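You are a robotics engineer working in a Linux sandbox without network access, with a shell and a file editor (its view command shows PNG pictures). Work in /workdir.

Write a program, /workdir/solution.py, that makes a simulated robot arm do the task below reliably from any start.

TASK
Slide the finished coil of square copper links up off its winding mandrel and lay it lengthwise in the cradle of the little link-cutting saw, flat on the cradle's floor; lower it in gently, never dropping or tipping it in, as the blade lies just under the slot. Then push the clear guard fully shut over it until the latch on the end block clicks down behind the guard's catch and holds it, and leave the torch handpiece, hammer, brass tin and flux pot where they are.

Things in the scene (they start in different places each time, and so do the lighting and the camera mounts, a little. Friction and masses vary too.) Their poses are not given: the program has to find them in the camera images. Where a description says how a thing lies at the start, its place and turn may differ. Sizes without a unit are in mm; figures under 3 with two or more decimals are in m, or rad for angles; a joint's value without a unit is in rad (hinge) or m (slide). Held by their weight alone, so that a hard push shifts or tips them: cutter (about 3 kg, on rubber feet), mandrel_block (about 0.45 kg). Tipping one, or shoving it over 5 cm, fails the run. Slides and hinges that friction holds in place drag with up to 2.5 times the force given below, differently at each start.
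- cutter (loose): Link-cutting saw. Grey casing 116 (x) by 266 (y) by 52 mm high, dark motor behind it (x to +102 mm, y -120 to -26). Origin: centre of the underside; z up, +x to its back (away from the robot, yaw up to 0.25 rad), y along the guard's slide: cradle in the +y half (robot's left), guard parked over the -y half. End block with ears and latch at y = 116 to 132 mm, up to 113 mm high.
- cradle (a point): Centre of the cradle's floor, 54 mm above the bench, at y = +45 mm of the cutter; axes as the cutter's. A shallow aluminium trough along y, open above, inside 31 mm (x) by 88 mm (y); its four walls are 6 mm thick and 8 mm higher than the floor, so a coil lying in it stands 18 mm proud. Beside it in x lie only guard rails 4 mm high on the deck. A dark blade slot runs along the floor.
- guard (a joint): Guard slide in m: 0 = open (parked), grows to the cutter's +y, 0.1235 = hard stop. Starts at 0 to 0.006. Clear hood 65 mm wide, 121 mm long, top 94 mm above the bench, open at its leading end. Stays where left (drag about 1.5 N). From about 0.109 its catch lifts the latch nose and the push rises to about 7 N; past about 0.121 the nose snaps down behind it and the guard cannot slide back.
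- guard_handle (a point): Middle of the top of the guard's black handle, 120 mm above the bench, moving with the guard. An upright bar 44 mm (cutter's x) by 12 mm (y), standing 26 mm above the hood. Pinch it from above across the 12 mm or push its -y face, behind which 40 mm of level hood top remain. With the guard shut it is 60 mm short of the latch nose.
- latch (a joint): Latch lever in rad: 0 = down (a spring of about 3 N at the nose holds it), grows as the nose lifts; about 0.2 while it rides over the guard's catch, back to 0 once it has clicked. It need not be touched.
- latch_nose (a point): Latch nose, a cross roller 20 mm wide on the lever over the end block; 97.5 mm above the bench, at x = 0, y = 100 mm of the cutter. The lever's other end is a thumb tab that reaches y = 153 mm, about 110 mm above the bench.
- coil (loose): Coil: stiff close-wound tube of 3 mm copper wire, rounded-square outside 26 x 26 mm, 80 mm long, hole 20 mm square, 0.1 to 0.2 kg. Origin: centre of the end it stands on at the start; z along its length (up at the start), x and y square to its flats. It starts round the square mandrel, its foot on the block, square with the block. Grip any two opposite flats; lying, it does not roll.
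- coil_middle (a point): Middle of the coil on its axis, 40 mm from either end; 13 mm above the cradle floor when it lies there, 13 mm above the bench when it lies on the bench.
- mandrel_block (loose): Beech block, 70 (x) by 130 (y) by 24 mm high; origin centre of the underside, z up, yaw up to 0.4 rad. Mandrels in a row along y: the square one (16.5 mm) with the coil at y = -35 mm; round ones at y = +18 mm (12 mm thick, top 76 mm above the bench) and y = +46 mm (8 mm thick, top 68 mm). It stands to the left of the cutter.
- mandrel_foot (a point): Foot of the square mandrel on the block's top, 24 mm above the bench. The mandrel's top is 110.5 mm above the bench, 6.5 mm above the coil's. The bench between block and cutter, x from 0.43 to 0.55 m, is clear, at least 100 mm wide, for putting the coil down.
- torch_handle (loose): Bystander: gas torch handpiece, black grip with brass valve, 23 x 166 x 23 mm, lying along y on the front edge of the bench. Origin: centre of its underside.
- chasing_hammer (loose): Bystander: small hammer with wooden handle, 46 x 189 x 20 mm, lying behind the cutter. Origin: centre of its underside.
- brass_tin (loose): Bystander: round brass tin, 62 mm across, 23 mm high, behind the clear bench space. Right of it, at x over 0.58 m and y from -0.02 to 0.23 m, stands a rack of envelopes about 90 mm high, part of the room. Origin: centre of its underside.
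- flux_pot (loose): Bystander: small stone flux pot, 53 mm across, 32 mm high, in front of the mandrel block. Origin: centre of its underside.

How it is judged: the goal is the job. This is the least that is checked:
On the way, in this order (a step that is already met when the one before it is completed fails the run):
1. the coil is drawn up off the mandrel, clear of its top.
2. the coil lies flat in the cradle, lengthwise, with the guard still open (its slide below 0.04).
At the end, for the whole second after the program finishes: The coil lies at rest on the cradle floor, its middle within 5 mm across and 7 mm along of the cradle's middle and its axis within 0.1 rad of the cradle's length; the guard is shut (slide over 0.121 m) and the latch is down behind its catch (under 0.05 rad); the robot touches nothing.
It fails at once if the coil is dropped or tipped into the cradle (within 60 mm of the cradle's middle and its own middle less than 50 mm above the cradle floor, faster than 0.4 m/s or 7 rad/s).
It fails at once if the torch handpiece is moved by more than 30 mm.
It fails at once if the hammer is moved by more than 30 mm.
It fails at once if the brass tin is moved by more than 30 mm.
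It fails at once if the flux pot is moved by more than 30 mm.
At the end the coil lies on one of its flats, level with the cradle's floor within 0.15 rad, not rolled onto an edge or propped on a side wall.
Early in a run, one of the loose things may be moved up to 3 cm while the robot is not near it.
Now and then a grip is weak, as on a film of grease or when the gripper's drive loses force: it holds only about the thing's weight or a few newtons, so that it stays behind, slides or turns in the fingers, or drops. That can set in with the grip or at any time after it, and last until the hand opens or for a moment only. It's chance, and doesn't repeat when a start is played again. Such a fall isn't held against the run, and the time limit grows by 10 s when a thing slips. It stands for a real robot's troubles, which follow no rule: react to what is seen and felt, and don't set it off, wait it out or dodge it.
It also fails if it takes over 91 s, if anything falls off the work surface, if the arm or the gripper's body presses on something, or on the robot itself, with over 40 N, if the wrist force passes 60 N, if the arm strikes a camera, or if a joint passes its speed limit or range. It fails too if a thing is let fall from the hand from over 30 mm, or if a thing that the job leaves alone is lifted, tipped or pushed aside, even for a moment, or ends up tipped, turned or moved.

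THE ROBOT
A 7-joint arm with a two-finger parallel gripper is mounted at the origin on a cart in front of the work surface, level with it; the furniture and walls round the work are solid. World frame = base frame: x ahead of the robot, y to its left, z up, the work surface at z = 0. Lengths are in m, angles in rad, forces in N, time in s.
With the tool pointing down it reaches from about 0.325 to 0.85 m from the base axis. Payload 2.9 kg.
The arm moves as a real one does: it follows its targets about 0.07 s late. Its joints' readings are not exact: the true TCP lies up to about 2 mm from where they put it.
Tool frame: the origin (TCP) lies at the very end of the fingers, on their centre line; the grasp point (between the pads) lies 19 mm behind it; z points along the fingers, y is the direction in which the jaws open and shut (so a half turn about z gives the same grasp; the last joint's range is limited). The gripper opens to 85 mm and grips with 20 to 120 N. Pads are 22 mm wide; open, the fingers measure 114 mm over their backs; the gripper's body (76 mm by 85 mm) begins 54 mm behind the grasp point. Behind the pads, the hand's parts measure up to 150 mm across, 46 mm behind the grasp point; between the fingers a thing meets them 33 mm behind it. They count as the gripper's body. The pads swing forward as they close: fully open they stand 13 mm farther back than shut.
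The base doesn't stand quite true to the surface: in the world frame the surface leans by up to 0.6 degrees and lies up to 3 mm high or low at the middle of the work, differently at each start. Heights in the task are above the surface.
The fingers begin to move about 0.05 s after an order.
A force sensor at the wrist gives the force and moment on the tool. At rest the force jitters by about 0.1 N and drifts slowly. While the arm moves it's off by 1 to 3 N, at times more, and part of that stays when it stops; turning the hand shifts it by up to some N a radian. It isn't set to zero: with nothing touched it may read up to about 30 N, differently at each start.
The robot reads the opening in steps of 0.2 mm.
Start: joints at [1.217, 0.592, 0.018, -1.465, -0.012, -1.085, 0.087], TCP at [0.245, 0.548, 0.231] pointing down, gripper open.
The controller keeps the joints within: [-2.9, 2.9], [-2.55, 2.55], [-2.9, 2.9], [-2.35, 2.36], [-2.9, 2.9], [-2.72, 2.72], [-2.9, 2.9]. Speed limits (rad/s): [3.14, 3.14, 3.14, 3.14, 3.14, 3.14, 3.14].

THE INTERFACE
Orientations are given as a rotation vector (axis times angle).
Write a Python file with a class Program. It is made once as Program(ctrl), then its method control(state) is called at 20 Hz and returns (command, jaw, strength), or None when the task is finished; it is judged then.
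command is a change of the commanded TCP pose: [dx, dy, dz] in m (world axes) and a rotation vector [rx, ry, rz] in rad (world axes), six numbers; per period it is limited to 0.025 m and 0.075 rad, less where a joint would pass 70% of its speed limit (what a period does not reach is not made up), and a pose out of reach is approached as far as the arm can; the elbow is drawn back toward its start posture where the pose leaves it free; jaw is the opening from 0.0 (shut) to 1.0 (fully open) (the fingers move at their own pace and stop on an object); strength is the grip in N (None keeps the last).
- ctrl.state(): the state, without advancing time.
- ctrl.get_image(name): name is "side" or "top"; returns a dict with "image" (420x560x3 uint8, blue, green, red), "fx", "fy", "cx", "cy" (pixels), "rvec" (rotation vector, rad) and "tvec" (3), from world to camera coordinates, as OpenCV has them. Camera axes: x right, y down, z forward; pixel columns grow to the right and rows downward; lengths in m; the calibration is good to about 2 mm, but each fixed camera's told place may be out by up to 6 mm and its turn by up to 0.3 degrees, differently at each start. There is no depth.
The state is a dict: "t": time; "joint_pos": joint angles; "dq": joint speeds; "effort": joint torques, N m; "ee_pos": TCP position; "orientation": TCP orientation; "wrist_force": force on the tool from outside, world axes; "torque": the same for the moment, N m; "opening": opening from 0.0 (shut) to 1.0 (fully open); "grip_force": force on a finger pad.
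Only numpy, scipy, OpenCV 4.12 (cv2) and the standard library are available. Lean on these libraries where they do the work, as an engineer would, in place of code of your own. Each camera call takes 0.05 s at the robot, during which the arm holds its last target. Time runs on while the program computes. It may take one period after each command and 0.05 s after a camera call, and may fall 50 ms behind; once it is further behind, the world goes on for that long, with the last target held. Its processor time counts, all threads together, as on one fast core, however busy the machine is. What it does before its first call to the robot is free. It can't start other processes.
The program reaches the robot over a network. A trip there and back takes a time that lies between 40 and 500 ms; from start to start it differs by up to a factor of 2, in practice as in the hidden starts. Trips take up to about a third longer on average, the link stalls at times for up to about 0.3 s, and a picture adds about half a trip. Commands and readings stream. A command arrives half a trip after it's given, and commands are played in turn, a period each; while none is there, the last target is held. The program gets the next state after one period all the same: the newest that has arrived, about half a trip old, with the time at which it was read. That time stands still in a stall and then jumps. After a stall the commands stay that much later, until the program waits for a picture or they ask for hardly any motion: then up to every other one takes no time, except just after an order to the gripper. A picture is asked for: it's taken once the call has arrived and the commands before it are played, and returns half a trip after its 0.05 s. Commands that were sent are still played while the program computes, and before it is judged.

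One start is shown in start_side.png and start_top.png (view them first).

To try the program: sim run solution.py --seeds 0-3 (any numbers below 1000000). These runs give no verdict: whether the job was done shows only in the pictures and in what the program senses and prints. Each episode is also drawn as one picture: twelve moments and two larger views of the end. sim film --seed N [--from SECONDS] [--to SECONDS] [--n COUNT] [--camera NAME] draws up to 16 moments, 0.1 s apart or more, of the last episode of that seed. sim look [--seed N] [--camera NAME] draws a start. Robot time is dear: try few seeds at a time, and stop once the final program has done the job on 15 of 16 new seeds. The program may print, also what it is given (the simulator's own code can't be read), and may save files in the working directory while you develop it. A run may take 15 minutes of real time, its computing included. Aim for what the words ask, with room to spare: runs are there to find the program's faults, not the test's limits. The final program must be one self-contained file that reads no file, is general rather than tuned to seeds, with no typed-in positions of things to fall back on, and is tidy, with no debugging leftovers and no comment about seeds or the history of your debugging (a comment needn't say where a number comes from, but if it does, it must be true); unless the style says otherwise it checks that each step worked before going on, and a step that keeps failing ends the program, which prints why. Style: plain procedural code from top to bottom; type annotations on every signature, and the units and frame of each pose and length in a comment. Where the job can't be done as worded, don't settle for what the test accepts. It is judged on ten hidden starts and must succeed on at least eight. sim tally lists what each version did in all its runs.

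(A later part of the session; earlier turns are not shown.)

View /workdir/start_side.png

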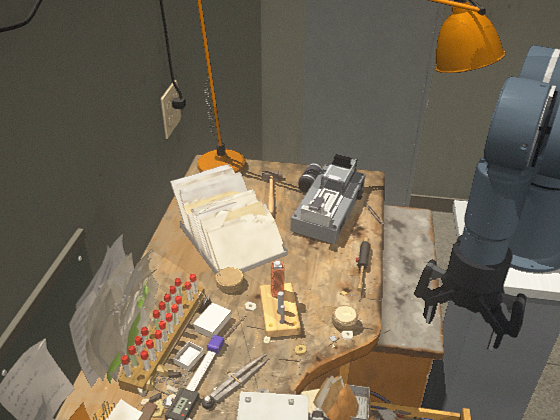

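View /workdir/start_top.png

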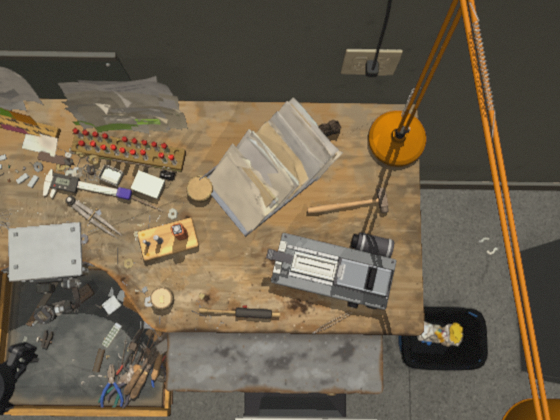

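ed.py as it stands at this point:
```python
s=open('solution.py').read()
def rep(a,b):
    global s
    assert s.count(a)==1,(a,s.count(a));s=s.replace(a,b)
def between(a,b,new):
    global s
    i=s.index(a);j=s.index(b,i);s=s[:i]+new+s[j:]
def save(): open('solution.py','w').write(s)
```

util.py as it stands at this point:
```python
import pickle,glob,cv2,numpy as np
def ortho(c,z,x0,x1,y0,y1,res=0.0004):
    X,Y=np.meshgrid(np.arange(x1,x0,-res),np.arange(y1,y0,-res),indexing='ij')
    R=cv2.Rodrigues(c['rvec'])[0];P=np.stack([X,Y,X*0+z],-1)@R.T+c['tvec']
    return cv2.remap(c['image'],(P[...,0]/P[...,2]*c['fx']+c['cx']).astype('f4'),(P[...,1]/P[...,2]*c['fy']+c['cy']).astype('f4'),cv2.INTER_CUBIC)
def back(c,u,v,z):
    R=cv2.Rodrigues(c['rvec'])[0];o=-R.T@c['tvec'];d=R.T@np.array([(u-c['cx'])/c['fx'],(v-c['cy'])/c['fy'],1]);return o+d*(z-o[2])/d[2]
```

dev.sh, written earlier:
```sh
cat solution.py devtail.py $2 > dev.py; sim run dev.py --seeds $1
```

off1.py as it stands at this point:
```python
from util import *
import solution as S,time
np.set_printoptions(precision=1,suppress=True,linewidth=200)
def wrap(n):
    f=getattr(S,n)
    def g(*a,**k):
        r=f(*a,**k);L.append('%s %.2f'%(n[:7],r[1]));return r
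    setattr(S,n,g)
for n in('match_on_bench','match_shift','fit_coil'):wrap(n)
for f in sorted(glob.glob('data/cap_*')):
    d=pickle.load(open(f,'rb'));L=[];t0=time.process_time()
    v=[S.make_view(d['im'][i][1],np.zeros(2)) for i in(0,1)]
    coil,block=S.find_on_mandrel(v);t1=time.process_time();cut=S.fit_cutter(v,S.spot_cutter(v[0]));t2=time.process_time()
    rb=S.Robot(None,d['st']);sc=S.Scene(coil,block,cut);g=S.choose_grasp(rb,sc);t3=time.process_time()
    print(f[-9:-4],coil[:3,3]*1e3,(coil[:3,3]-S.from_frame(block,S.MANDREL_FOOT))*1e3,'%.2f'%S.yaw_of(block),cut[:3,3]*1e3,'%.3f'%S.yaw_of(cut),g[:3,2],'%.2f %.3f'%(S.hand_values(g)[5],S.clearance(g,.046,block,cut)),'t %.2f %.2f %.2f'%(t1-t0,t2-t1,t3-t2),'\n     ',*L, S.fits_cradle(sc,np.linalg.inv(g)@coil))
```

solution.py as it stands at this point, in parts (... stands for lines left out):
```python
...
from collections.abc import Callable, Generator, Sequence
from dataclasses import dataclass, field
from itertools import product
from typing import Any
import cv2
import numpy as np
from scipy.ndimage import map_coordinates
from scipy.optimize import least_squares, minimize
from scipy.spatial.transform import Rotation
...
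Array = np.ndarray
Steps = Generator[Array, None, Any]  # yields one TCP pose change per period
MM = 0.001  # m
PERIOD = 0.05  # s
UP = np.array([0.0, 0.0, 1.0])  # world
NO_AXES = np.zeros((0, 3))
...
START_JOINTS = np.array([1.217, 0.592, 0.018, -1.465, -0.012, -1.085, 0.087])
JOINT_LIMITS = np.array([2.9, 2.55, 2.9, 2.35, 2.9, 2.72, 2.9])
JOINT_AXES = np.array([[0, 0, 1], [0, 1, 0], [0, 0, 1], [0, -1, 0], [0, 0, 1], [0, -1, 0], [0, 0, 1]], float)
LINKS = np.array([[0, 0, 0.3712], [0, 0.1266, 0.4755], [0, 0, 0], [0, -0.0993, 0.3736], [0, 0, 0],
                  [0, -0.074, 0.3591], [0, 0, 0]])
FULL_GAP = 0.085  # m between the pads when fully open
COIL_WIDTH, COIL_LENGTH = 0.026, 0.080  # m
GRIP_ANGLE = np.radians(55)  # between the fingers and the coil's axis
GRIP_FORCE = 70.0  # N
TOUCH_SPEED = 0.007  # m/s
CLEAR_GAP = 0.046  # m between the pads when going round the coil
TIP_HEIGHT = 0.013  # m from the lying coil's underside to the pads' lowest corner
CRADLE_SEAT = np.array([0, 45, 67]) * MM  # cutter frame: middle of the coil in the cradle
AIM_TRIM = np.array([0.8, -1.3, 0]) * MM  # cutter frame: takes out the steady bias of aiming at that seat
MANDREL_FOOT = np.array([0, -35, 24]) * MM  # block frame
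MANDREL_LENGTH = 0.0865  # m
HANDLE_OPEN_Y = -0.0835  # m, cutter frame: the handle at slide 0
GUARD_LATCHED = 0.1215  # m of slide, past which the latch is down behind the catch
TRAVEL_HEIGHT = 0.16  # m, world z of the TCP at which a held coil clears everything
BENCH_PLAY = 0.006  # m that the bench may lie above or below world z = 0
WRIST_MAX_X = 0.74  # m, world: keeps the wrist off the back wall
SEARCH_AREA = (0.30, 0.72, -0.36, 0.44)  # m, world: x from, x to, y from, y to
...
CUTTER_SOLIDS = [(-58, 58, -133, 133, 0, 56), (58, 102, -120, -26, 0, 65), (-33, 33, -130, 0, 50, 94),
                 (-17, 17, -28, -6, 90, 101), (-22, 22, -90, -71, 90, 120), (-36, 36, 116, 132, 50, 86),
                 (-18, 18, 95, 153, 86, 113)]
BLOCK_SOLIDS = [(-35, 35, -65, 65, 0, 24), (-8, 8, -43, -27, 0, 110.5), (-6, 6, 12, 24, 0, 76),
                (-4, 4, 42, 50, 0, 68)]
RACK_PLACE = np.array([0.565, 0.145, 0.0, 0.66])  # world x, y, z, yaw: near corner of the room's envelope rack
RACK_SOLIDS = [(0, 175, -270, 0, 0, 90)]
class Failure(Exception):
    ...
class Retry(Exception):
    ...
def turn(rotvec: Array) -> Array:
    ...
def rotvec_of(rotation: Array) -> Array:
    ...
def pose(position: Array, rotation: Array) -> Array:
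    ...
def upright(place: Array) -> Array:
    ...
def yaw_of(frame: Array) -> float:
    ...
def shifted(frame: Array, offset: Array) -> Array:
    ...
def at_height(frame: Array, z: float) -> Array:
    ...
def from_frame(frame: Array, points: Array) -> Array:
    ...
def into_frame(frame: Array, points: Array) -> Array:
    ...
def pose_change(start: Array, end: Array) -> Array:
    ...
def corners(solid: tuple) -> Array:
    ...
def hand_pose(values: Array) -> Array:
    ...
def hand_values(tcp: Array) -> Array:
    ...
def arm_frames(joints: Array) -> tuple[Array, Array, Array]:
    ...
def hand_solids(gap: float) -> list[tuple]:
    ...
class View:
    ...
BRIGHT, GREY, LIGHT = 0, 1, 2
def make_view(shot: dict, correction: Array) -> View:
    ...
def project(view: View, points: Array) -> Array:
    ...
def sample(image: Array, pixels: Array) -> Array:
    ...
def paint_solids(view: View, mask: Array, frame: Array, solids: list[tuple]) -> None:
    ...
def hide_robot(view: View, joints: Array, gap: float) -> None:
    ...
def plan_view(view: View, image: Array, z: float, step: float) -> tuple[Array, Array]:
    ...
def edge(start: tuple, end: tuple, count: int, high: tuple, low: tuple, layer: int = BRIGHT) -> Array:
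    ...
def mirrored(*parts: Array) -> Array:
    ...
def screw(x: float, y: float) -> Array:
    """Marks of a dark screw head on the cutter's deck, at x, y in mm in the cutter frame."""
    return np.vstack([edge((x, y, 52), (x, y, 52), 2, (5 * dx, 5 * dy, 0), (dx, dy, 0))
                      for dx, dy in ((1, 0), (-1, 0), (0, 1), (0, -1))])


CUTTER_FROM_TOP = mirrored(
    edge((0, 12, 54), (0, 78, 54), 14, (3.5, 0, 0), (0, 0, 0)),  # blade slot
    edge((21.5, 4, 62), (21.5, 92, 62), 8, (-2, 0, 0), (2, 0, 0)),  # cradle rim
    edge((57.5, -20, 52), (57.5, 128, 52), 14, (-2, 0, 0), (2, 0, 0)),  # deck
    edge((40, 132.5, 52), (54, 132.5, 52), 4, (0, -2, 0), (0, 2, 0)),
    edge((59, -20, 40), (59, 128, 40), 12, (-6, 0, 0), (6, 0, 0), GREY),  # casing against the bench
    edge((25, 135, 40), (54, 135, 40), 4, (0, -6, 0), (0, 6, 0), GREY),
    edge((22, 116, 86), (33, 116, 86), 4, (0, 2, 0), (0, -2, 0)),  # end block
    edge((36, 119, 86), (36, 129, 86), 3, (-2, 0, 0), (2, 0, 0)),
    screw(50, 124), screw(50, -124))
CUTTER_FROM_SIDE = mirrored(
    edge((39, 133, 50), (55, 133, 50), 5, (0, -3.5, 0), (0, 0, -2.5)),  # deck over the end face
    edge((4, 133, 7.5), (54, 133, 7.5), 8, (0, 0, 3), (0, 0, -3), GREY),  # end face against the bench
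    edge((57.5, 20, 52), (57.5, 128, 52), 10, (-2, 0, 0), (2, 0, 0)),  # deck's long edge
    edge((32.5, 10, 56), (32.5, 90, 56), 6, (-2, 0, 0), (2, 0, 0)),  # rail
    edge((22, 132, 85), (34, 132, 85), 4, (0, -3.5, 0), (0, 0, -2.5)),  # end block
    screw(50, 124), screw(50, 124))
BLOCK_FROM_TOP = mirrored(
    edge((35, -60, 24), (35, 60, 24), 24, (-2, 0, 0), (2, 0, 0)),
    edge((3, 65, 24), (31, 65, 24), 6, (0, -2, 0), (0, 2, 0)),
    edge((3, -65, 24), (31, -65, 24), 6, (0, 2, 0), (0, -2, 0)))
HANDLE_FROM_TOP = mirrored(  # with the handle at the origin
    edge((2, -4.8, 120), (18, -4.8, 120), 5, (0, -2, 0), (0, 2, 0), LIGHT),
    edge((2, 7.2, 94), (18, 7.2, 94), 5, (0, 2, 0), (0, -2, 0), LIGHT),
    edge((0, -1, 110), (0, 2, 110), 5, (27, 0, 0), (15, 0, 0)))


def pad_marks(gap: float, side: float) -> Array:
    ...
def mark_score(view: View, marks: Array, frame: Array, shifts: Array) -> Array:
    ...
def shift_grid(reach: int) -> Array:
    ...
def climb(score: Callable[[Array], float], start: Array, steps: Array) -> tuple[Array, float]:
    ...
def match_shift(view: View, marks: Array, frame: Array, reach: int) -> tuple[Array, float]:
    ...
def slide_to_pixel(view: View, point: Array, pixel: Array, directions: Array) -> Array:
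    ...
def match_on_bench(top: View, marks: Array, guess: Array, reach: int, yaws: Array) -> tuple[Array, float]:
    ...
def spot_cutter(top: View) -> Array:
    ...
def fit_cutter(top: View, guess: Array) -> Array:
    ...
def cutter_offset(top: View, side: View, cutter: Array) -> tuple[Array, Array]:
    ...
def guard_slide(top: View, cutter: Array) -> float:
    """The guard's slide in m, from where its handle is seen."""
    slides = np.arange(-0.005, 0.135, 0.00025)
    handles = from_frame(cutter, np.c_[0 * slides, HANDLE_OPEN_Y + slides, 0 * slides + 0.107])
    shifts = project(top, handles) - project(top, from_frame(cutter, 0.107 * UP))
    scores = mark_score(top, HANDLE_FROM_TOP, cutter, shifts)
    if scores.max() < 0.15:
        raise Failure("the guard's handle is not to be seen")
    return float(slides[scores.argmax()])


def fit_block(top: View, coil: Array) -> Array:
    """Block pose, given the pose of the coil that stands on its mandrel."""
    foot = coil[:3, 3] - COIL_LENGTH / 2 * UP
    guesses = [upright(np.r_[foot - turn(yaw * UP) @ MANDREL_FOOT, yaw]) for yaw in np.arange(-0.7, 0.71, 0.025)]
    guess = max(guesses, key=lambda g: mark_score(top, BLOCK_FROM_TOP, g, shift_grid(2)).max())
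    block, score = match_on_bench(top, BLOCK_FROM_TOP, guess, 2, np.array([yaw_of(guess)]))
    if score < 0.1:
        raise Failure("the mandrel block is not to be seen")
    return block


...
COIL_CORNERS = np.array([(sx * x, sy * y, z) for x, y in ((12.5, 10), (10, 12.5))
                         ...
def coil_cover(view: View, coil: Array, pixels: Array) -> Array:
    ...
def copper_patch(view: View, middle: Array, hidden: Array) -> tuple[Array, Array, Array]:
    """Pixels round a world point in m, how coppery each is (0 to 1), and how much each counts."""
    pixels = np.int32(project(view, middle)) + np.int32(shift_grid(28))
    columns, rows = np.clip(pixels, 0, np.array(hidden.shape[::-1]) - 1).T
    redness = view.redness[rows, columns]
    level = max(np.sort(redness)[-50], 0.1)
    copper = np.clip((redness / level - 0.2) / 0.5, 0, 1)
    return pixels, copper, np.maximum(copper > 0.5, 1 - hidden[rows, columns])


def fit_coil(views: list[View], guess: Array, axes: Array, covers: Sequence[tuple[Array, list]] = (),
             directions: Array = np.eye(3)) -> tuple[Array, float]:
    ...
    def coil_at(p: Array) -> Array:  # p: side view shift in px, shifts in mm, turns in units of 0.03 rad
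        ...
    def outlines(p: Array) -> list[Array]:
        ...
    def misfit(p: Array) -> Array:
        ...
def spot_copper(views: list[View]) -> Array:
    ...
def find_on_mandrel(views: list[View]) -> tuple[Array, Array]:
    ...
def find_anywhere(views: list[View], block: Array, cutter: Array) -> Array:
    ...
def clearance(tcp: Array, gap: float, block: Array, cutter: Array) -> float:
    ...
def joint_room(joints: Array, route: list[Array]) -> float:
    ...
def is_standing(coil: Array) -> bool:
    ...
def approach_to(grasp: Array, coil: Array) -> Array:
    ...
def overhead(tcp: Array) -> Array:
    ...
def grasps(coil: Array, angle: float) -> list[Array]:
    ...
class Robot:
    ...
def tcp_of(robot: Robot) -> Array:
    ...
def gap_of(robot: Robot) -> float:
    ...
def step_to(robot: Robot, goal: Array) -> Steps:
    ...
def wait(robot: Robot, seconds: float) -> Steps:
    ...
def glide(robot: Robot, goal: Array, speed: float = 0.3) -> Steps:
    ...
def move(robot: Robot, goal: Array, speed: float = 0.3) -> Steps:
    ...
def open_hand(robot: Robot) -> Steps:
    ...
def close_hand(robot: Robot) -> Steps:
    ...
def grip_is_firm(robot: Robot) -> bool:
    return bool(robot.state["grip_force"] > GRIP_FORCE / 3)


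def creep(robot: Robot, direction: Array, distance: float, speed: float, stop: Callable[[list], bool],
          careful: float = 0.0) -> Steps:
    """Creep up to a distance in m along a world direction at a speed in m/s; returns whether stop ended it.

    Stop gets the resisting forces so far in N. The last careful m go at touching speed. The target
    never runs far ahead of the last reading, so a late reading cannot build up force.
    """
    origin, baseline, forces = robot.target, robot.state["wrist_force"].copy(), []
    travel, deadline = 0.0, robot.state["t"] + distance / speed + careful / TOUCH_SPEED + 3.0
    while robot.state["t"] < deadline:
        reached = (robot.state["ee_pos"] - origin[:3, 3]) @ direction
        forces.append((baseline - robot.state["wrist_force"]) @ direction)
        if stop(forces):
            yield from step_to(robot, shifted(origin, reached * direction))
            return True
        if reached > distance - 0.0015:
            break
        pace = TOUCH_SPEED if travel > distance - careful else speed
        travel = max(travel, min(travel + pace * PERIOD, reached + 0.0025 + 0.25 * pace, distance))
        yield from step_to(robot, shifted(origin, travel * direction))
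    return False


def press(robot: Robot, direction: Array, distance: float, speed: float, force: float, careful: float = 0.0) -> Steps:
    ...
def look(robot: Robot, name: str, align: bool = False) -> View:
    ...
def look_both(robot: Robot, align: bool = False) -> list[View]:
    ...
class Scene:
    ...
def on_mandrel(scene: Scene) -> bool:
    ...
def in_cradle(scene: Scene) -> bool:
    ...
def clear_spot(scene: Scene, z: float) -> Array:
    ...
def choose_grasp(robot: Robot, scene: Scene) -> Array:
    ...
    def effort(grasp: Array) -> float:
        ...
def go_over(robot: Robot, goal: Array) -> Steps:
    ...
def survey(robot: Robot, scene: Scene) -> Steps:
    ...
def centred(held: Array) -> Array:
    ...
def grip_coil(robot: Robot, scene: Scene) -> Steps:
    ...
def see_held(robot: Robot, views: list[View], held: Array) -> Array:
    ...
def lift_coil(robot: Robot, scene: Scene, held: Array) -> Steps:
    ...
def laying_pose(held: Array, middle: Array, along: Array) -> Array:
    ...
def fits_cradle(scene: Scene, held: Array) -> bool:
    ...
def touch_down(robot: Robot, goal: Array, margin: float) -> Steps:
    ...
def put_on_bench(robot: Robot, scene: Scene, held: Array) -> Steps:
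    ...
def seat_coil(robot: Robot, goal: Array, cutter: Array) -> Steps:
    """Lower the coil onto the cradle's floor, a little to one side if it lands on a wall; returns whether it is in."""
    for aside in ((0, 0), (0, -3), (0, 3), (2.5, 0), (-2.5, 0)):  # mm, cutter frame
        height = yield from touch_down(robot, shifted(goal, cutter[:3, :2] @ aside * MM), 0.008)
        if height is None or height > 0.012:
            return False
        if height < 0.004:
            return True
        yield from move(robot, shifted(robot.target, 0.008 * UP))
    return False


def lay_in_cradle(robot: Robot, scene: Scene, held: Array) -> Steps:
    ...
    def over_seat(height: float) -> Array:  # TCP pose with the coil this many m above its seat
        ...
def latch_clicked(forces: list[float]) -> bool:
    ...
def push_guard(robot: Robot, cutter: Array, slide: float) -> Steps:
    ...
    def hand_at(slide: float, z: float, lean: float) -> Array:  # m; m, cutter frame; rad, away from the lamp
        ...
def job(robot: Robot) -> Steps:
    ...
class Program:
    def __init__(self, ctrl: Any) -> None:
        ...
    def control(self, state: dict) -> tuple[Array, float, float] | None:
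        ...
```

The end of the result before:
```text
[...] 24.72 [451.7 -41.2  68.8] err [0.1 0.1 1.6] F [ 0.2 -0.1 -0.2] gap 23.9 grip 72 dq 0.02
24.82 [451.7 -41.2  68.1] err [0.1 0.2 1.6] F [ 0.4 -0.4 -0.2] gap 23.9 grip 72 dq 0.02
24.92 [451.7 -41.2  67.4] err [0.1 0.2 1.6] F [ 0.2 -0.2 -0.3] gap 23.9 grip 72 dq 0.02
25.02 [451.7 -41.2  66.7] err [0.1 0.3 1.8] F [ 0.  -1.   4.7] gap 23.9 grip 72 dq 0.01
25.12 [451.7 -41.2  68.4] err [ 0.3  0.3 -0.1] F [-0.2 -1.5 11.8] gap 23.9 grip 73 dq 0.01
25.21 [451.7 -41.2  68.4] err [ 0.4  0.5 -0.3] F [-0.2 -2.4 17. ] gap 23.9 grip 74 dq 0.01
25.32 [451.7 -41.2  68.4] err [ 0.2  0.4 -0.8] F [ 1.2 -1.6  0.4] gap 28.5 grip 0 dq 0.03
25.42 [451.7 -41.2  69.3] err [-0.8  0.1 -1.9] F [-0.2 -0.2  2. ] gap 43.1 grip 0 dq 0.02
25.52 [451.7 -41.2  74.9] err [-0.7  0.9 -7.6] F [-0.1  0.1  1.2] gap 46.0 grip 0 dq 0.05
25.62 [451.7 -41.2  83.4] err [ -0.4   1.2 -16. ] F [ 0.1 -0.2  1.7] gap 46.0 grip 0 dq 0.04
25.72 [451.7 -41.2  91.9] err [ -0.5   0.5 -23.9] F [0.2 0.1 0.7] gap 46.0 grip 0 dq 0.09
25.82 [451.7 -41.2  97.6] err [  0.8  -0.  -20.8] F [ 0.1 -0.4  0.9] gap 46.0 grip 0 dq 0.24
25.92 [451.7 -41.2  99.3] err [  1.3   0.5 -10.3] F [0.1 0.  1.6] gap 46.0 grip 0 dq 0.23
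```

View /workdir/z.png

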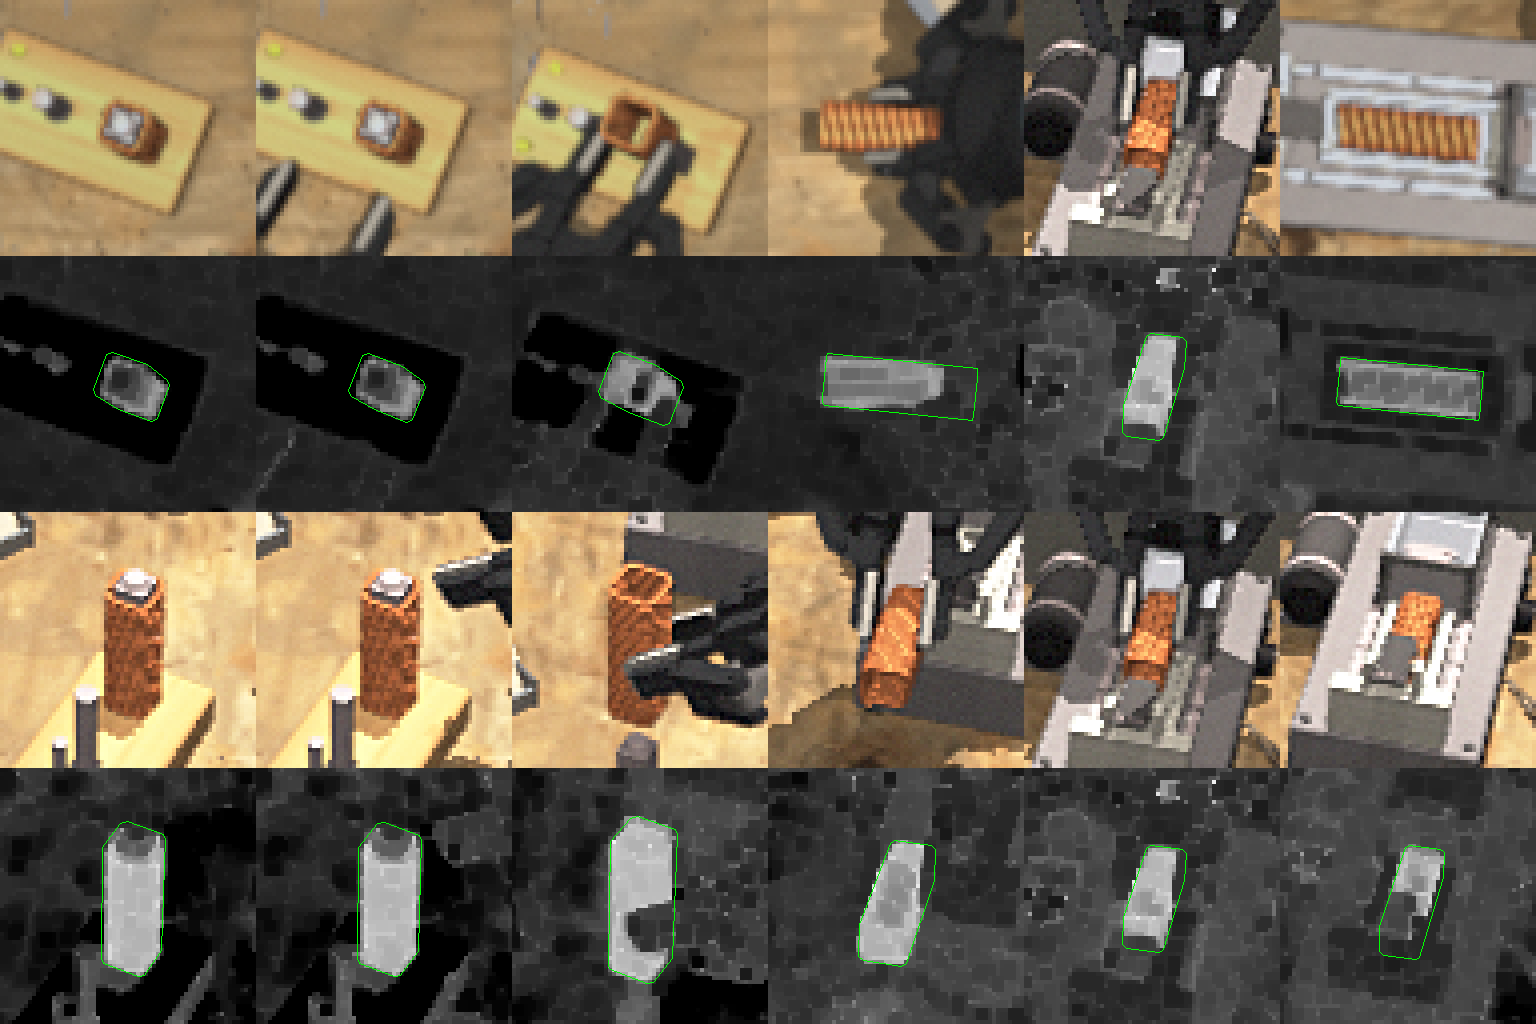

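```bash
cd /workdir; python3 - <<'E'
from ed import *
rep("""The target
    never runs far ahead of the last reading, so a late reading cannot build up force.""","""The target
    waits while no new reading comes, so that a stall in the link cannot build up force.""")
rep("    travel, deadline = 0.0, robot","    travel, last_time = 0.0, -1.0\n    deadline = robot")
rep("""        pace = TOUCH_SPEED if travel > distance - careful else speed
        travel = max(travel, min(travel + pace * PERIOD, reached + 0.0025 + 0.25 * pace, distance))
""","""        if robot.state["t"] > last_time and travel < reached + 0.012:
            travel = min(travel + (TOUCH_SPEED if travel > distance - careful else speed) * PERIOD, distance)
        last_time = robot.state["t"]
""")
rep("careful / TOUCH_SPEED + 3.0","careful / TOUCH_SPEED + 1.5")
rep("""    level = max(np.sort(redness)[-50], 0.1)
    copper = np.clip((redness / level - 0.2) / 0.5, 0, 1)""","""    ground = max(np.median(redness), 0.0)
    level = max(np.sort(redness)[-80] - ground, 0.07)
    copper = np.clip(((redness - ground) / level - 0.2) / 0.5, 0, 1)""")
between("BLOCK_FROM_TOP","HANDLE_FROM_TOP",'''BLOCK_FROM_TOP = mirrored(*(  # brighter and less grey than the bench
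    edge(start, end, count, np.multiply(outward, -sign), np.multiply(outward, sign), layer)
    for start, end, count, outward in (((35, -60, 24), (35, 60, 24), 20, (2, 0, 0)),
                                       ((3, 65, 24), (31, 65, 24), 5, (0, 2, 0)),
                                       ((3, -65, 24), (31, -65, 24), 5, (0, -2, 0)))
    for layer, sign in ((BRIGHT, 1), (GREY, -1))))
''')
rep("    if score < 0.1:\n        raise Failure(\"the mandrel","    if score < 0.07:\n        raise Failure(\"the mandrel")
rep("aside * MM), 0.008)","aside * MM), 0.009)");rep("if height < 0.004:","if height < 0.0035:")
save()
E
cat > off1.py <<'E'
from util import *
import solution as S,time
np.set_printoptions(precision=1,suppress=True,linewidth=200)
def wrap(n):
    f=getattr(S,n)
    def g(*a,**k):
        r=f(*a,**k);L.append('%.2f'%(r[1]));return r
    setattr(S,n,g)
for n in('match_on_bench','fit_coil'):wrap(n)
for f in sorted(glob.glob('data/cap_*')):
    d=pickle.load(open(f,'rb'));L=[]
    v=[S.make_view(d['im'][i][1],np.zeros(2)) for i in(0,1)]
    coil,block=S.find_on_mandrel(v)
    print(f[-9:-4],coil[:3,3]*1e3,(coil[:3,3]-S.from_frame(block,S.MANDREL_FOOT))*1e3,'%.3f'%S.yaw_of(block),*L)
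E
python3 off1.py
cat > inj.py <<'E'

_PLAN = {'80341': ('side', None), '63567': ('drop', 'view'), '03639': ('drop', 'lift'), '94744': ('drop', 'hover')}
_D = {}
def _key(): return '%05d' % (abs(_L['looks'][0][1]['tvec'][0]) * 1e6 % 1e5)
_g = grasps
def grasps(coil, angle):
    r = _g(coil, angle)
    if _PLAN.get(_key(), (0,))[0] == 'side' and is_standing(coil): r = [g for g in r if g[1, 2] > 0.5]
    return r
_P2 = Program
class Program(_P2):
    def control(s, st):
        r = super().control(st)
        kind, when = _PLAN.get(_key(), (0, 0)); p = st['ee_pos']
        if r and kind == 'drop':
            if 't' not in _D and s.robot.holding and {'view': p[1] < 0.21, 'lift': p[2] > 0.11, 'hover': p[1] < 0 and p[2] < 0.115, 'over': p[1] < 0.06, 'top': p[2] > 0.155}[when]:
                _D['t'] = st['t']; _say('INJECT drop', p)
            if 't' in _D and st['t'] < _D['t'] + 0.45: r = (r[0], 0.4, r[2])
        return r
E
bash dev.sh 11-13 inj.py;  bash dev.sh 9 inj.py
```

```text
58808 [548.3 305.8  70. ] [ 0.2  0.2 40. ] -0.070 0.58 0.39 0.79 0.38 0.79 0.38
64098 [581.  254.4  58. ] [ 0.8  0.7 40. ] -0.144 0.48 0.32 0.58 0.33 0.58 0.33
01725 [560.7 309.9  58.1] [ 1.  0. 40.] -0.355 0.60 0.36 0.79 0.36 0.79 0.36
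03639 [611.9 264.7  64.9] [ 1.1  0.5 40. ] 0.368 0.58 0.33 0.80 0.32 0.80 0.32
60893 [589.4 309.1  63.7] [ 0.1  0.5 40. ] -0.132 0.55 0.28 0.70 0.28 0.70 0.28
63567 [547.8 271.7  67.1] [-0.2  0.7 40. ] -0.171 0.56 0.30 0.78 0.29 0.78 0.29
68186 [524.3 330.4  65.6] [ 1.   0.4 40. ] 0.255 0.57 0.35 0.77 0.35 0.77 0.35
79503 [547.6 275.7  58.4] [ 1.4  0.7 40. ] 0.268 0.61 0.29 0.74 0.29 0.77 0.29
80341 [534.  286.1  62.2] [ 0.9  0.8 40. ] -0.243 0.55 0.38 0.76 0.38 0.76 0.38
89250 [580.4 272.   70. ] [ 0.7 -0.7 40. ] -0.102 0.56 0.21 0.75 0.21 0.75 0.21
91257 [527.3 273.5  62. ] [ 0.3  0.6 40. ] -0.223 0.64 0.32 0.79 0.32 0.79 0.32
92183 [485.8 282.5  64.9] [ 1.   0.3 40. ] -0.370 0.57 0.17 0.70 0.17 0.70 0.17
93440 [577.7 275.1  63.1] [ 0.7 -0.5 40. ] 0.204 0.64 0.28 0.79 0.28 0.79 0.28
94744 [550. 266.  58.] [ 0.8  1.  40. ] -0.104 0.40 0.34 0.50 0.34 0.50 0.34
seed 11: ran (90.97 s, 1.87 s of it while the program computed)
  peaks (forces smoothed over 0.04 s; joint_speed as a share of its limit): {'wrist_N': 27.55, 'joint_speed': 0.7}
  printed:
      0.4 find_on_mandrel [534.  286.1  62.2] -0.243 | 0.55 b0.38 0.76 b0.38 0.76 b0.38
      0.4 fit_cutter [ 426.  -105.9    0. ] -0.147 | b0.46
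      0.4 choose_grasp [532.5 280.   56.2] lean [ 53.4 -13.2] spin 1.33
      6.3 find_on_mandrel [543.  290.6  63.6] -0.236 | [2.1 4.3]:0.73 [-3.9 -1.7]:0.83 0.58 b0.34 0.77 b0.34 0.77 b0.34
      8.7 grip_coil [7.9 0.  0.3] ang 55.0 gap 23.9 F 72
      9.9 creep False [544.9 284.4  68.4]
     13.0 see_held [8.8 0.  0.4] ang 55.0 | [ 0.4 -0.4]:0.69 [0.1 0.1]:0.43 0.85 0.85
     19.1 see_held [ 7.6 -0.   1.5] ang 55.0 | [-0.3 -0.2]:0.64 [-0.4 -0.8]:0.84 0.83 0.83
     19.1 fit_cutter [424.3 -87.7   0. ] -0.150 | b0.31
    hover [  1.3  -0.7 -15.8] [ 1.  -0.1  0. ] 1.5809295326228572 0.7498948482655123
     28.8 creep True [484.6 197.5  17.3]
     28.8 touch_down -0.7 goal [485.  197.6  18.2] lean [35. -0.] spin -1.57
     32.4 fit_cutter [425.9 -76.1   0. ] -0.147 | [0.3 0.8]:0.79 [-1.4  5. ]:0.35 0.75 b0.45
     32.4 find_anywhere [485.4 192.9  12.1] axis [  0.6 100.    0. ] | [-0.2  2. ]:0.34 0.38 0.38 0.21 0.81 0.81 0.81 0.82
     32.4 in_cradle False [ 19.1 229.9 -49. ] | 
     32.4 choose_grasp [485.4 198.9  18.4] lean [35.  -0.2] spin -1.58
     37.2 creep False [483.  198.9  19.4]
     37.8 grip_coil [ 8.5 -0.   1.3] ang 55.0 gap 23.7 F 70
     41.0 see_held [11. -0.  3.] ang 55.0 | [-0.1  0. ]:0.64 [-0.4 -0.8]:0.85 0.87 0.87
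     41.0 fit_cutter [426.4 -76.7  -5.9] -0.146 | b0.45
    hover [ 0.1 -0.  -0.7] [-0.6  0.1  0. ] 0.15017419340963845 0.8739509688598192
     46.9 creep True [434.1 -26.1  69.8]
     46.9 touch_down 0.9 goal [434.1 -26.4  69.2] lean [34.7 -5.1] spin -1.72
     50.6 fit_cutter [426.4 -76.7  -6.6] -0.146 | [0.5 0.8]:0.80 [0.2 0.3]:0.34 0.87 b0.35
     50.6 find_anywhere [433.  -31.8  65.1] axis [14. 99.  0.] | [0.2 0. ]:0.35 0.37 0.37 0.79 0.79 0.79 0.79 0.78
     50.6 in_cradle False [-0.1  0.4  4.7] | 
     50.6 choose_grasp [433.8 -25.8  71.4] lean [34.7 -4.9] spin -1.71
     55.4 creep False [433.4 -26.3  72.6]
     57.0 grip_coil [8.4 0.  1.6] ang 55.0 gap 23.5 F 70
     60.3 see_held [15.7 -0.   7.3] ang 55.0 | [-0.7  0.2]:0.63 [-0.6 -0.7]:0.86 0.86 0.85
     60.3 fit_cutter [426.8 -78.1  -6.6] -0.146 | b0.35
     65.8 creep True [485.2 206.   23.6]
     65.8 touch_down -3.9 goal [485.  205.7  27.6] lean [35. -0.] spin -1.57
     69.3 fit_cutter [426.9 -78.3  -6.6] -0.146 | b0.45
     69.3 find_anywhere [486.7 198.3   8.6] axis [ -0. 100.   0.] | [0.9 1.2]:0.35 0.37 0.37 0.21 0.82 0.82 0.82 0.82
     69.3 in_cradle False [ 18.8 237.4 -48.9] | 
     69.3 choose_grasp [486.7 204.3  14.9] lean [35.  0.] spin -1.57
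     73.8 creep False [483.9 204.3  15.8]
     74.4 grip_coil [ 8.7 -0.   1.2] ang 54.9 gap 23.9 F 72
     77.6 see_held [ 6.9 -0.   0.3] ang 54.9 | [ 0.9 -0.2]:0.66 [0.1 0.1]:0.85 0.87 0.87
     77.6 fit_cutter [426.6 -76.6  -9.5] -0.145 | b0.44
    hover [-0.2  0.1  2.9] [-0.3  0.   0. ] -0.010097872538680774 0.8060052730745665
     83.0 creep True [434.1 -27.6  66.7]
     83.0 touch_down 2.3 goal [434.  -27.9  64.6] lean [34.7 -5.1] spin -1.72
     86.8 fit_cutter [426.3 -76.3  -6.6] -0.146 | [0.6 0.5]:0.80 [ 0.3 -0.9]:0.35 0.81 b0.35
     86.8 find_anywhere [433.2 -31.   65.1] axis [13.9 99.   0. ] | [ 0.1 -0.1]:0.35 0.37 0.37 0.78 0.78 0.78 0.78 0.77
     86.8 in_cradle False [0.2 0.8 4.5] | 
     86.8 choose_grasp [434.  -25.   71.4] lean [34.7 -4.9] spin -1.71
    log 80341
seed 12: ran (16.67 s, 0.95 s of it while the program computed)
  peaks (forces smoothed over 0.04 s; joint_speed as a share of its limit): {'wrist_N': 4.18, 'joint_speed': 0.42}
  printed:
      0.4 find_on_mandrel [547.8 271.7  67.1] -0.171 | 0.56 b0.30 0.78 b0.29 0.78 b0.29
      0.4 fit_cutter [449.2 -84.8   0. ] 0.140 | b0.40
      0.4 choose_grasp [541.6 272.8  61.1] lean [ -9.4 -54.2] spin -0.17
      3.9 find_on_mandrel [548.8 266.3  58. ] -0.169 | [-2.9 -0.2]:0.64 [-0.4 -1.3]:0.53 0.57 b0.26 0.78 b0.27 0.78 b0.27
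      6.4 grip_coil [8.8 0.  1.1] ang 55.1 gap 25.0 F 33
      7.8 creep False [542.3 268.2  62.7]
     10.8 see_held [ 9.5 -0.   2.3] ang 55.1 | [1.  0.2]:0.68 [0.2 0.3]:0.51 0.83 0.84
     11.8 INJECT drop [0.5 0.2 0.2]
    12.7 s: the coil slipped out of the fingers
     15.0 fit_cutter [438.9 -79.6   0. ] 0.134 | b0.40
     15.0 find_anywhere [492.9  67.7   9.5] axis [ 70.1 -71.3   0. ] | [-1.   1.7]:0.38 0.38 0.38 0.86 0.86 0.86 0.86 0.86
     15.0 in_cradle False [ 72.9  94.  -52.2] | 
    stopped: the hand cannot get at the coil where it is
    log 63567
seed 13: ran (32.88 s, 2.44 s of it while the program computed)
  peaks (forces smoothed over 0.04 s; joint_speed as a share of its limit): {'wrist_N': 6.57, 'joint_speed': 0.7}
  printed:
      0.3 find_on_mandrel [611.9 264.7  64.9] 0.368 | 0.58 b0.33 0.8 b0.32 0.8 b0.32
      0.3 fit_cutter [ 504.8 -105.9    0. ] -0.229 | b0.42
      0.3 choose_grasp [604.6 261.9  57.5] lean [ 16.2 -42. ] spin 0.37
      3.7 find_on_mandrel [609.4 265.   62.2] 0.373 | [-0.  -1.3]:0.38 [ 2.2 -1.9]:0.47 0.58 b0.18 0.81 b0.18 0.81 b0.18
      6.1 grip_coil [ 7.8  0.  -0.4] ang 45.4 gap 23.9 F 72
      7.3 creep False [602.3 262.3  65.4]
      8.6 INJECT drop [0.6 0.3 0.1]
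    9.3 s: the coil slipped out of the fingers
     11.6 fit_cutter [ 495.5 -132.9    0. ] -0.227 | b0.22 b0.43
     11.6 find_anywhere [610.8 268.1  59.7] axis [  0.   0. 100.] | [-0.2  1.8]:0.41 0.61 0.61 0.27 0.25 0.24 0.24 0.61
     11.6 in_cradle False [ 21.3 371.9  -1.5] | 
     11.6 choose_grasp [604.8 266.3  53.7] lean [ 15.8 -52.7] spin 0.29
     15.9 find_on_mandrel [610.  267.4  62.3] 0.371 | [-0.1 -0.1]:0.52 [-0.   0.3]:0.53 0.61 b0.22 0.8 b0.23 0.8 b0.23
     18.5 grip_coil [5.7 0.  0.3] ang 55.4 gap 23.9 F 71
     19.7 creep False [604.2 265.3  66.9]
     22.8 see_held [10.3 -0.   0.2] ang 55.4 | [ 0. -0.]:0.61 [ 0.  -0.3]:0.60 0.89 0.89
    stopped: the arm does not get to where it is sent
    log 03639
seed 11 drawn, picture: /workdir/pics/film_31_11.png
seed 12 drawn, picture: /workdir/pics/film_31_12.png
seed 13 drawn, picture: /workdir/pics/film_31_13.png
3 run
seed 9: ran (34.74 s, 0.93 s of it while the program computed)
  peaks (forces smoothed over 0.04 s; joint_speed as a share of its limit): {'wrist_N': 11.31, 'joint_speed': 0.42}
  printed:
      0.3 find_on_mandrel [550. 266.  58.] -0.104 | 0.4 b0.34 0.5 b0.34 0.5 b0.34
      0.3 fit_cutter [ 446.7 -118.3    0. ] -0.197 | b0.45
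      0.3 choose_grasp [543.7 266.7  52. ] lean [ -5.7 -54.7] spin -0.10
      3.9 find_on_mandrel [541.1 262.4  59.5] -0.106 | [-1.  -3.5]:0.69 [-2.   3.6]:0.53 0.44 b0.29 0.6 b0.29 0.6 b0.29
      6.2 grip_coil [ 9.6 -0.   0.9] ang 55.0 gap 23.7 F 70
      7.6 creep False [534.3 264.2  64.3]
     10.5 see_held [10.2 -0.   2.8] ang 55.0 | [ 0.1 -0.1]:0.69 [ 0.2 -0.2]:0.54 0.75 0.75
     14.9 see_held [ 9.9 -0.  -0. ] ang 55.0 | [1.9 0.4]:0.52 [-0.5  1.1]:0.82 0.84 0.85
     14.9 fit_cutter [ 458.3 -108.     0. ] -0.197 | b0.45
     16.9 INJECT drop [ 0.5 -0.1  0.1]
    17.6 s: the coil slipped out of the fingers
     21.2 fit_cutter [ 458.3 -108.     0. ] -0.197 | b0.38
     21.2 find_anywhere [467.2 -66.4  68.9] axis [20.5 97.9  0. ] | [ 0.1 -0.4]:0.39 0.38 0.38 0.69 0.69 0.69 0.69 0.7
     21.2 in_cradle True [ 0.7 -2.6  0.5] | 
     21.2 guard_slide 5.5
     25.5 creep False [ 443.7 -185.3  106.4]
     29.1 creep True [467.9 -61.8 104.4]
     30.0 creep True [468.2 -60.5 103.8]
     33.4 fit_cutter [ 458.1 -108.     1.4] -0.196 | b0.36
     33.4 guard_slide 123.0
    33.4 s: the coil is in the cradle and the guard is latched
    log 94744
seed 9 drawn, picture: /workdir/pics/film_32_9.png
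1 run
```

```bash
cd /workdir; python3 - <<'E'
from util import *
import solution as S
np.set_printoptions(precision=2,suppress=True,linewidth=200)
L=pickle.load(open('data/run_03639.pkl','rb'))
for st,T,g in L['st'][::6]:
    if st['t']>21.5: print('%.1f'%st['t'],S.hand_values(T),S.pose_change(T,S.pose(st['ee_pos'],S.turn(st['orientation']))),st['joint_pos'])
L=pickle.load(open('data/run_63567.pkl','rb'));print([round(s['grip_force']) for s,_,_ in L['st'][::3] if 5.5<s['t']<12])
E
sim film --seed 12 --from 11.8 --to 13 --n 4 --camera top
```

View /workdir/pics/film_31_12.png

```text
21.5 [ 0.6   0.27  0.15  0.35 -0.89  0.37] [-0.    0.   -0.01  0.   -0.    0.  ] [ 0.75  0.85 -0.23 -2.21  0.11  0.83  0.2 ]
21.8 [ 0.6   0.27  0.16  0.35 -0.89  0.37] [ 0.    0.   -0.01  0.   -0.    0.  ] [ 0.76  0.83 -0.24 -2.21  0.11  0.82  0.2 ]
22.1 [ 0.6   0.27  0.16  0.35 -0.89  0.37] [-0. -0. -0. -0.  0. -0.] [ 0.76  0.82 -0.25 -2.21  0.1   0.8   0.2 ]
22.4 [ 0.6   0.27  0.16  0.35 -0.89  0.37] [-0.  0.  0. -0. -0.  0.] [ 0.77  0.81 -0.25 -2.21  0.1   0.79  0.2 ]
23.1 [ 0.6   0.26  0.16  0.36 -0.86  0.27] [ 0.    0.01 -0.   -0.08 -0.06  0.05] [ 0.77  0.81 -0.25 -2.21  0.1   0.79  0.21]
23.4 [ 0.59  0.24  0.16  0.38 -0.78  0.05] [ 0.01  0.02 -0.   -0.2  -0.16  0.13] [ 0.73  0.78 -0.22 -2.22  0.07  0.76  0.27]
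23.7 [ 0.57  0.23  0.16  0.42 -0.68 -0.25] [ 0.02  0.02  0.   -0.26 -0.24  0.2 ] [ 0.6   0.69 -0.13 -2.27 -0.02  0.69  0.45]
24.0 [ 0.55  0.2   0.16  0.46 -0.56 -0.59] [ 0.02  0.03  0.   -0.27 -0.3   0.25] [ 0.4   0.58 -0.   -2.33 -0.17  0.58  0.77]
24.3 [ 0.53  0.18  0.16  0.5  -0.43 -0.95] [ 0.03  0.03  0.01 -0.26 -0.35  0.3 ] [ 0.33  0.55 -0.07 -2.35 -0.56  0.54  1.37]
24.6 [ 0.51  0.16  0.16  0.53 -0.31 -1.29] [ 0.02  0.03 -0.   -0.22 -0.36  0.32] [ 0.23  0.55 -0.14 -2.35 -1.02  0.55  2.03]
24.9 [ 0.5   0.14  0.16  0.56 -0.22 -1.56] [ 0.02  0.02 -0.   -0.16 -0.31  0.28] [ 0.    0.51 -0.08 -2.35 -1.47  0.55  2.67]
25.2 [ 0.49  0.13  0.16  0.58 -0.15 -1.75] [ 0.01  0.01 -0.02 -0.11 -0.3   0.2 ] [-0.05  0.57 -0.15 -2.35 -1.53  0.65  2.9 ]
25.5 [ 0.48  0.13  0.16  0.59 -0.14 -1.8 ] [-0.02 -0.   -0.07 -0.05 -0.22  0.09] [ 0.09  0.78 -0.38 -2.35 -1.42  0.88  2.9 ]
25.8 [ 0.48  0.13  0.16  0.59 -0.14 -1.8 ] [-0.03 -0.01 -0.09 -0.03 -0.18  0.04] [ 0.1   0.87 -0.45 -2.35 -1.38  0.97  2.9 ]
26.1 [ 0.48  0.13  0.16  0.59 -0.14 -1.8 ] [-0.03 -0.01 -0.09 -0.03 -0.18  0.04] [ 0.11  0.87 -0.45 -2.35 -1.38  0.98  2.9 ]
26.4 [ 0.48  0.13  0.16  0.59 -0.14 -1.8 ] [-0.03 -0.01 -0.09 -0.03 -0.18  0.04] [ 0.11  0.87 -0.45 -2.35 -1.38  0.98  2.9 ]
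26.7 [ 0.48  0.13  0.16  0.59 -0.14 -1.8 ] [-0.03 -0.01 -0.09 -0.02 -0.18  0.04] [ 0.11  0.87 -0.45 -2.35 -1.38  0.98  2.9 ]
27.0 [ 0.46  0.12  0.08  0.58 -0.26 -1.71] [-0.   -0.   -0.01 -0.   -0.01  0.  ] [ 0.11  0.87 -0.45 -2.35 -1.38  0.98  2.9 ]
27.3 [ 0.47  0.12  0.12  0.58 -0.2  -1.76] [-0.02 -0.01 -0.05  0.   -0.09  0.02] [ 0.07  0.87 -0.43 -2.35 -1.4   0.98  2.9 ]
27.6 [ 0.48  0.13  0.16  0.59 -0.14 -1.79] [-0.04 -0.02 -0.08  0.01 -0.16  0.02] [ 0.03  0.87 -0.43 -2.35 -1.44  1.    2.9 ]
27.9 [ 0.48  0.13  0.16  0.59 -0.14 -1.8 ] [-0.04 -0.03 -0.09  0.02 -0.15  0.01] [ 0.02  0.9  -0.48 -2.35 -1.46  1.05  2.9 ]
28.2 [ 0.48  0.13  0.16  0.59 -0.14 -1.8 ] [-0.04 -0.03 -0.09  0.03 -0.15  0.01] [ 0.02  0.91 -0.48 -2.35 -1.46  1.05  2.9 ]
28.5 [ 0.48  0.13  0.16  0.59 -0.14 -1.8 ] [-0.05 -0.02 -0.09  0.03 -0.15  0.01] [ 0.03  0.91 -0.48 -2.35 -1.46  1.05  2.9 ]
28.8 [ 0.48  0.13  0.16  0.59 -0.14 -1.8 ] [-0.05 -0.02 -0.09  0.03 -0.15  0.01] [ 0.03  0.91 -0.48 -2.35 -1.46  1.05  2.9 ]
29.1 [ 0.48  0.13  0.16  0.59 -0.14 -1.8 ] [-0.05 -0.02 -0.09  0.02 -0.15  0.01] [ 0.03  0.91 -0.48 -2.35 -1.46  1.05  2.9 ]
29.4 [ 0.45  0.11  0.09  0.61 -0.23 -1.76] [-0.01 -0.01 -0.02  0.01 -0.04  0.  ] [ 0.03  0.91 -0.48 -2.35 -1.46  1.05  2.9 ]
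29.7 [ 0.47  0.12  0.14  0.6  -0.17 -1.78] [-0.04 -0.02 -0.06  0.02 -0.11  0.01] [ 0.06  0.92 -0.53 -2.35 -1.46  1.1   2.9 ]
30.0 [ 0.48  0.13  0.16  0.59 -0.14 -1.8 ] [-0.06 -0.02 -0.08  0.03 -0.14  0.02] [ 0.11  0.96 -0.61 -2.35 -1.46  1.17  2.9 ]
30.3 [ 0.48  0.13  0.16  0.59 -0.14 -1.8 ] [-0.06 -0.03 -0.08  0.03 -0.14  0.02] [ 0.12  0.98 -0.64 -2.35 -1.46  1.2   2.9 ]
30.6 [ 0.48  0.13  0.16  0.59 -0.14 -1.8 ] [-0.06 -0.03 -0.08  0.03 -0.14  0.02] [ 0.12  0.98 -0.64 -2.35 -1.46  1.2   2.9 ]
30.9 [ 0.48  0.13  0.16  0.59 -0.14 -1.8 ] [-0.06 -0.03 -0.08  0.03 -0.14  0.02] [ 0.12  0.98 -0.64 -2.35 -1.46  1.2   2.9 ]
31.2 [ 0.48  0.13  0.16  0.59 -0.14 -1.8 ] [-0.06 -0.03 -0.08  0.03 -0.14  0.02] [ 0.12  0.98 -0.64 -2.35 -1.46  1.2   2.9 ]
[0, 0, 0, 0, 0, 71, 33, 14, 14, 14, 14, 14, 14, 14, 50, 73, 73, 73, 73, 73, 73, 73, 73, 73, 73, 73, 73, 73, 73, 73, 73, 73, 73, 73, 73, 73, 73, 73, 73, 73]
picture: /workdir/pics/part_4_12.png
```

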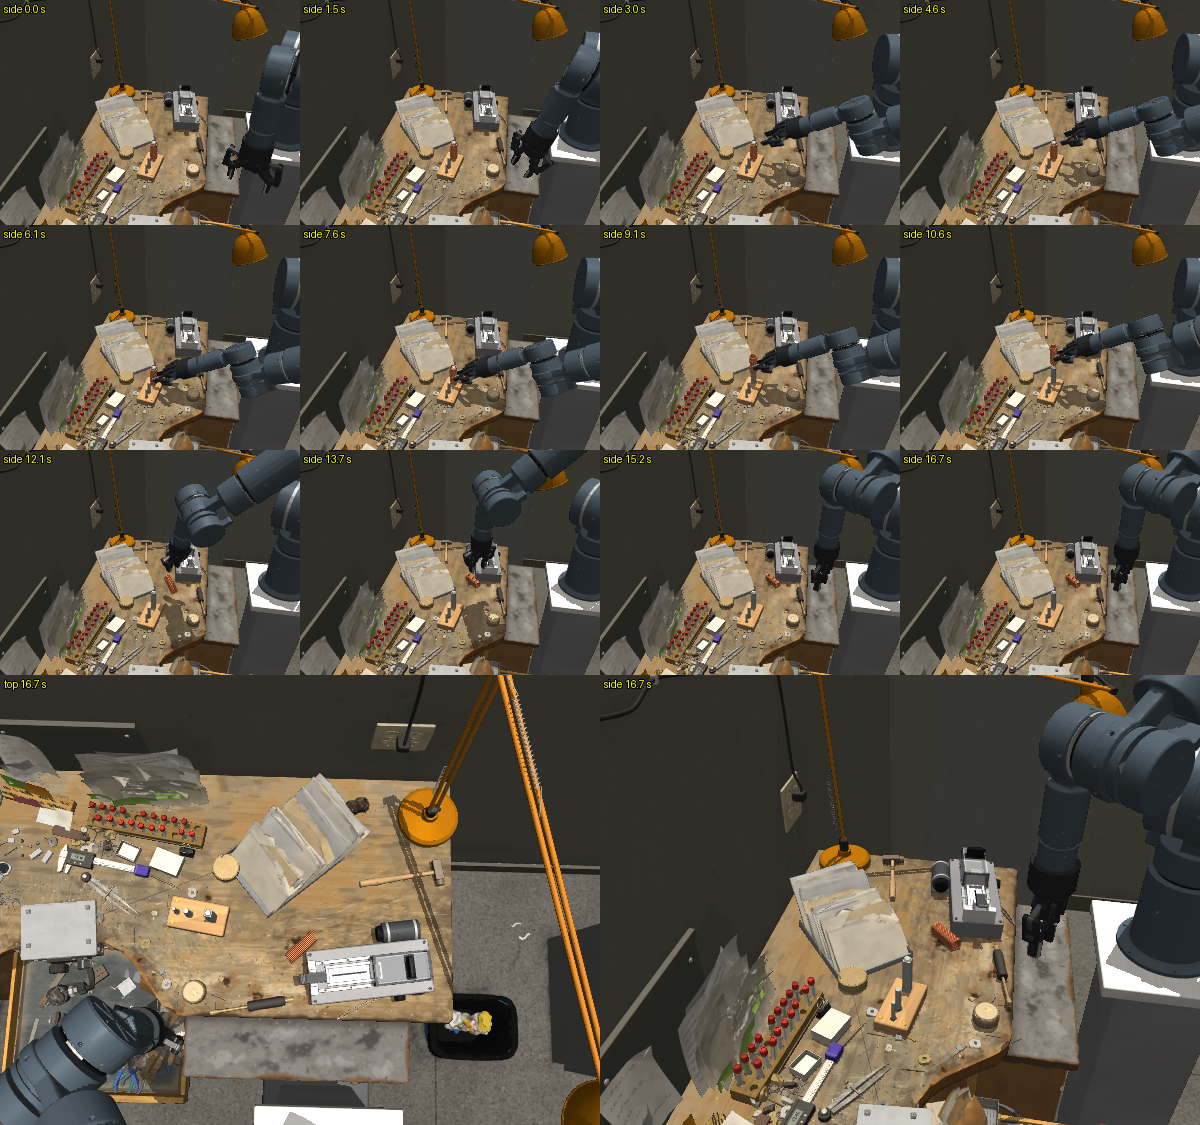

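```bash
cd /workdir; cat > fitc.py <<'E'
from util import *
import solution as S
np.set_printoptions(precision=3,suppress=True,linewidth=200)
A=[];B=[]
for f in glob.glob('data/run_*'):
    st=[s for s,_,_ in pickle.load(open(f,'rb'))['st']]
    for a,b in zip(st[:-10:5],st[10::5]):
        dt=b['t']-a['t'];dq=b['joint_pos']-a['joint_pos']
        if not .45<dt<.55 or abs(dq).max()>.25 or (S.JOINT_LIMITS-abs(a['joint_pos'])).min()<.05: continue
        q=(a['joint_pos']+b['joint_pos'])/2;tcp,p,ax=S.arm_frames(q);J=np.c_[np.cross(ax,tcp[:3,3]-p),ax].T;n=np.linalg.svd(J)[2][-1]
        A.append(n*(S.START_JOINTS-q));B.append(n@dq/10)
A=np.array(A);B=np.array(B);print(len(B),B.std())
x=np.linalg.lstsq(A,B,rcond=None)[0];print(x*100,(A@x-B).std())
s=A.sum(1);print(s@B/(s@s),(s*(s@B/(s@s))-B).std())
for lo,hi in zip(np.arange(-2,2,.25),np.arange(-1.75,2.1,.25)):
    m=(s>lo)&(s<hi)
    if m.sum(): print(lo,m.sum(),np.percentile(B[m],[10,50,90])*100)
E
python3 fitc.py
```

```text
1426 0.0030690350512227057
[-0.378  1.892  2.782  4.952  2.116  1.234  0.004] 0.0010466300584742925
0.0002458824850829 0.0030849124005327094
-1.25 126 [-0.409 -0.029  0.106]
-1.0 397 [-0.333  0.078  0.249]
-0.75 187 [-0.404 -0.132  0.5  ]
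-0.5 343 [-0.306 -0.101  0.009]
-0.25 119 [-0.312 -0.107  0.352]
0.0 33 [-0.354 -0.149  1.269]
0.25 50 [-0.794  0.032  0.181]
0.5 73 [-0.616 -0.341  0.543]
0.75 96 [-0.235 -0.039  0.007]
1.0 2 [0.129 0.134 0.139]
```

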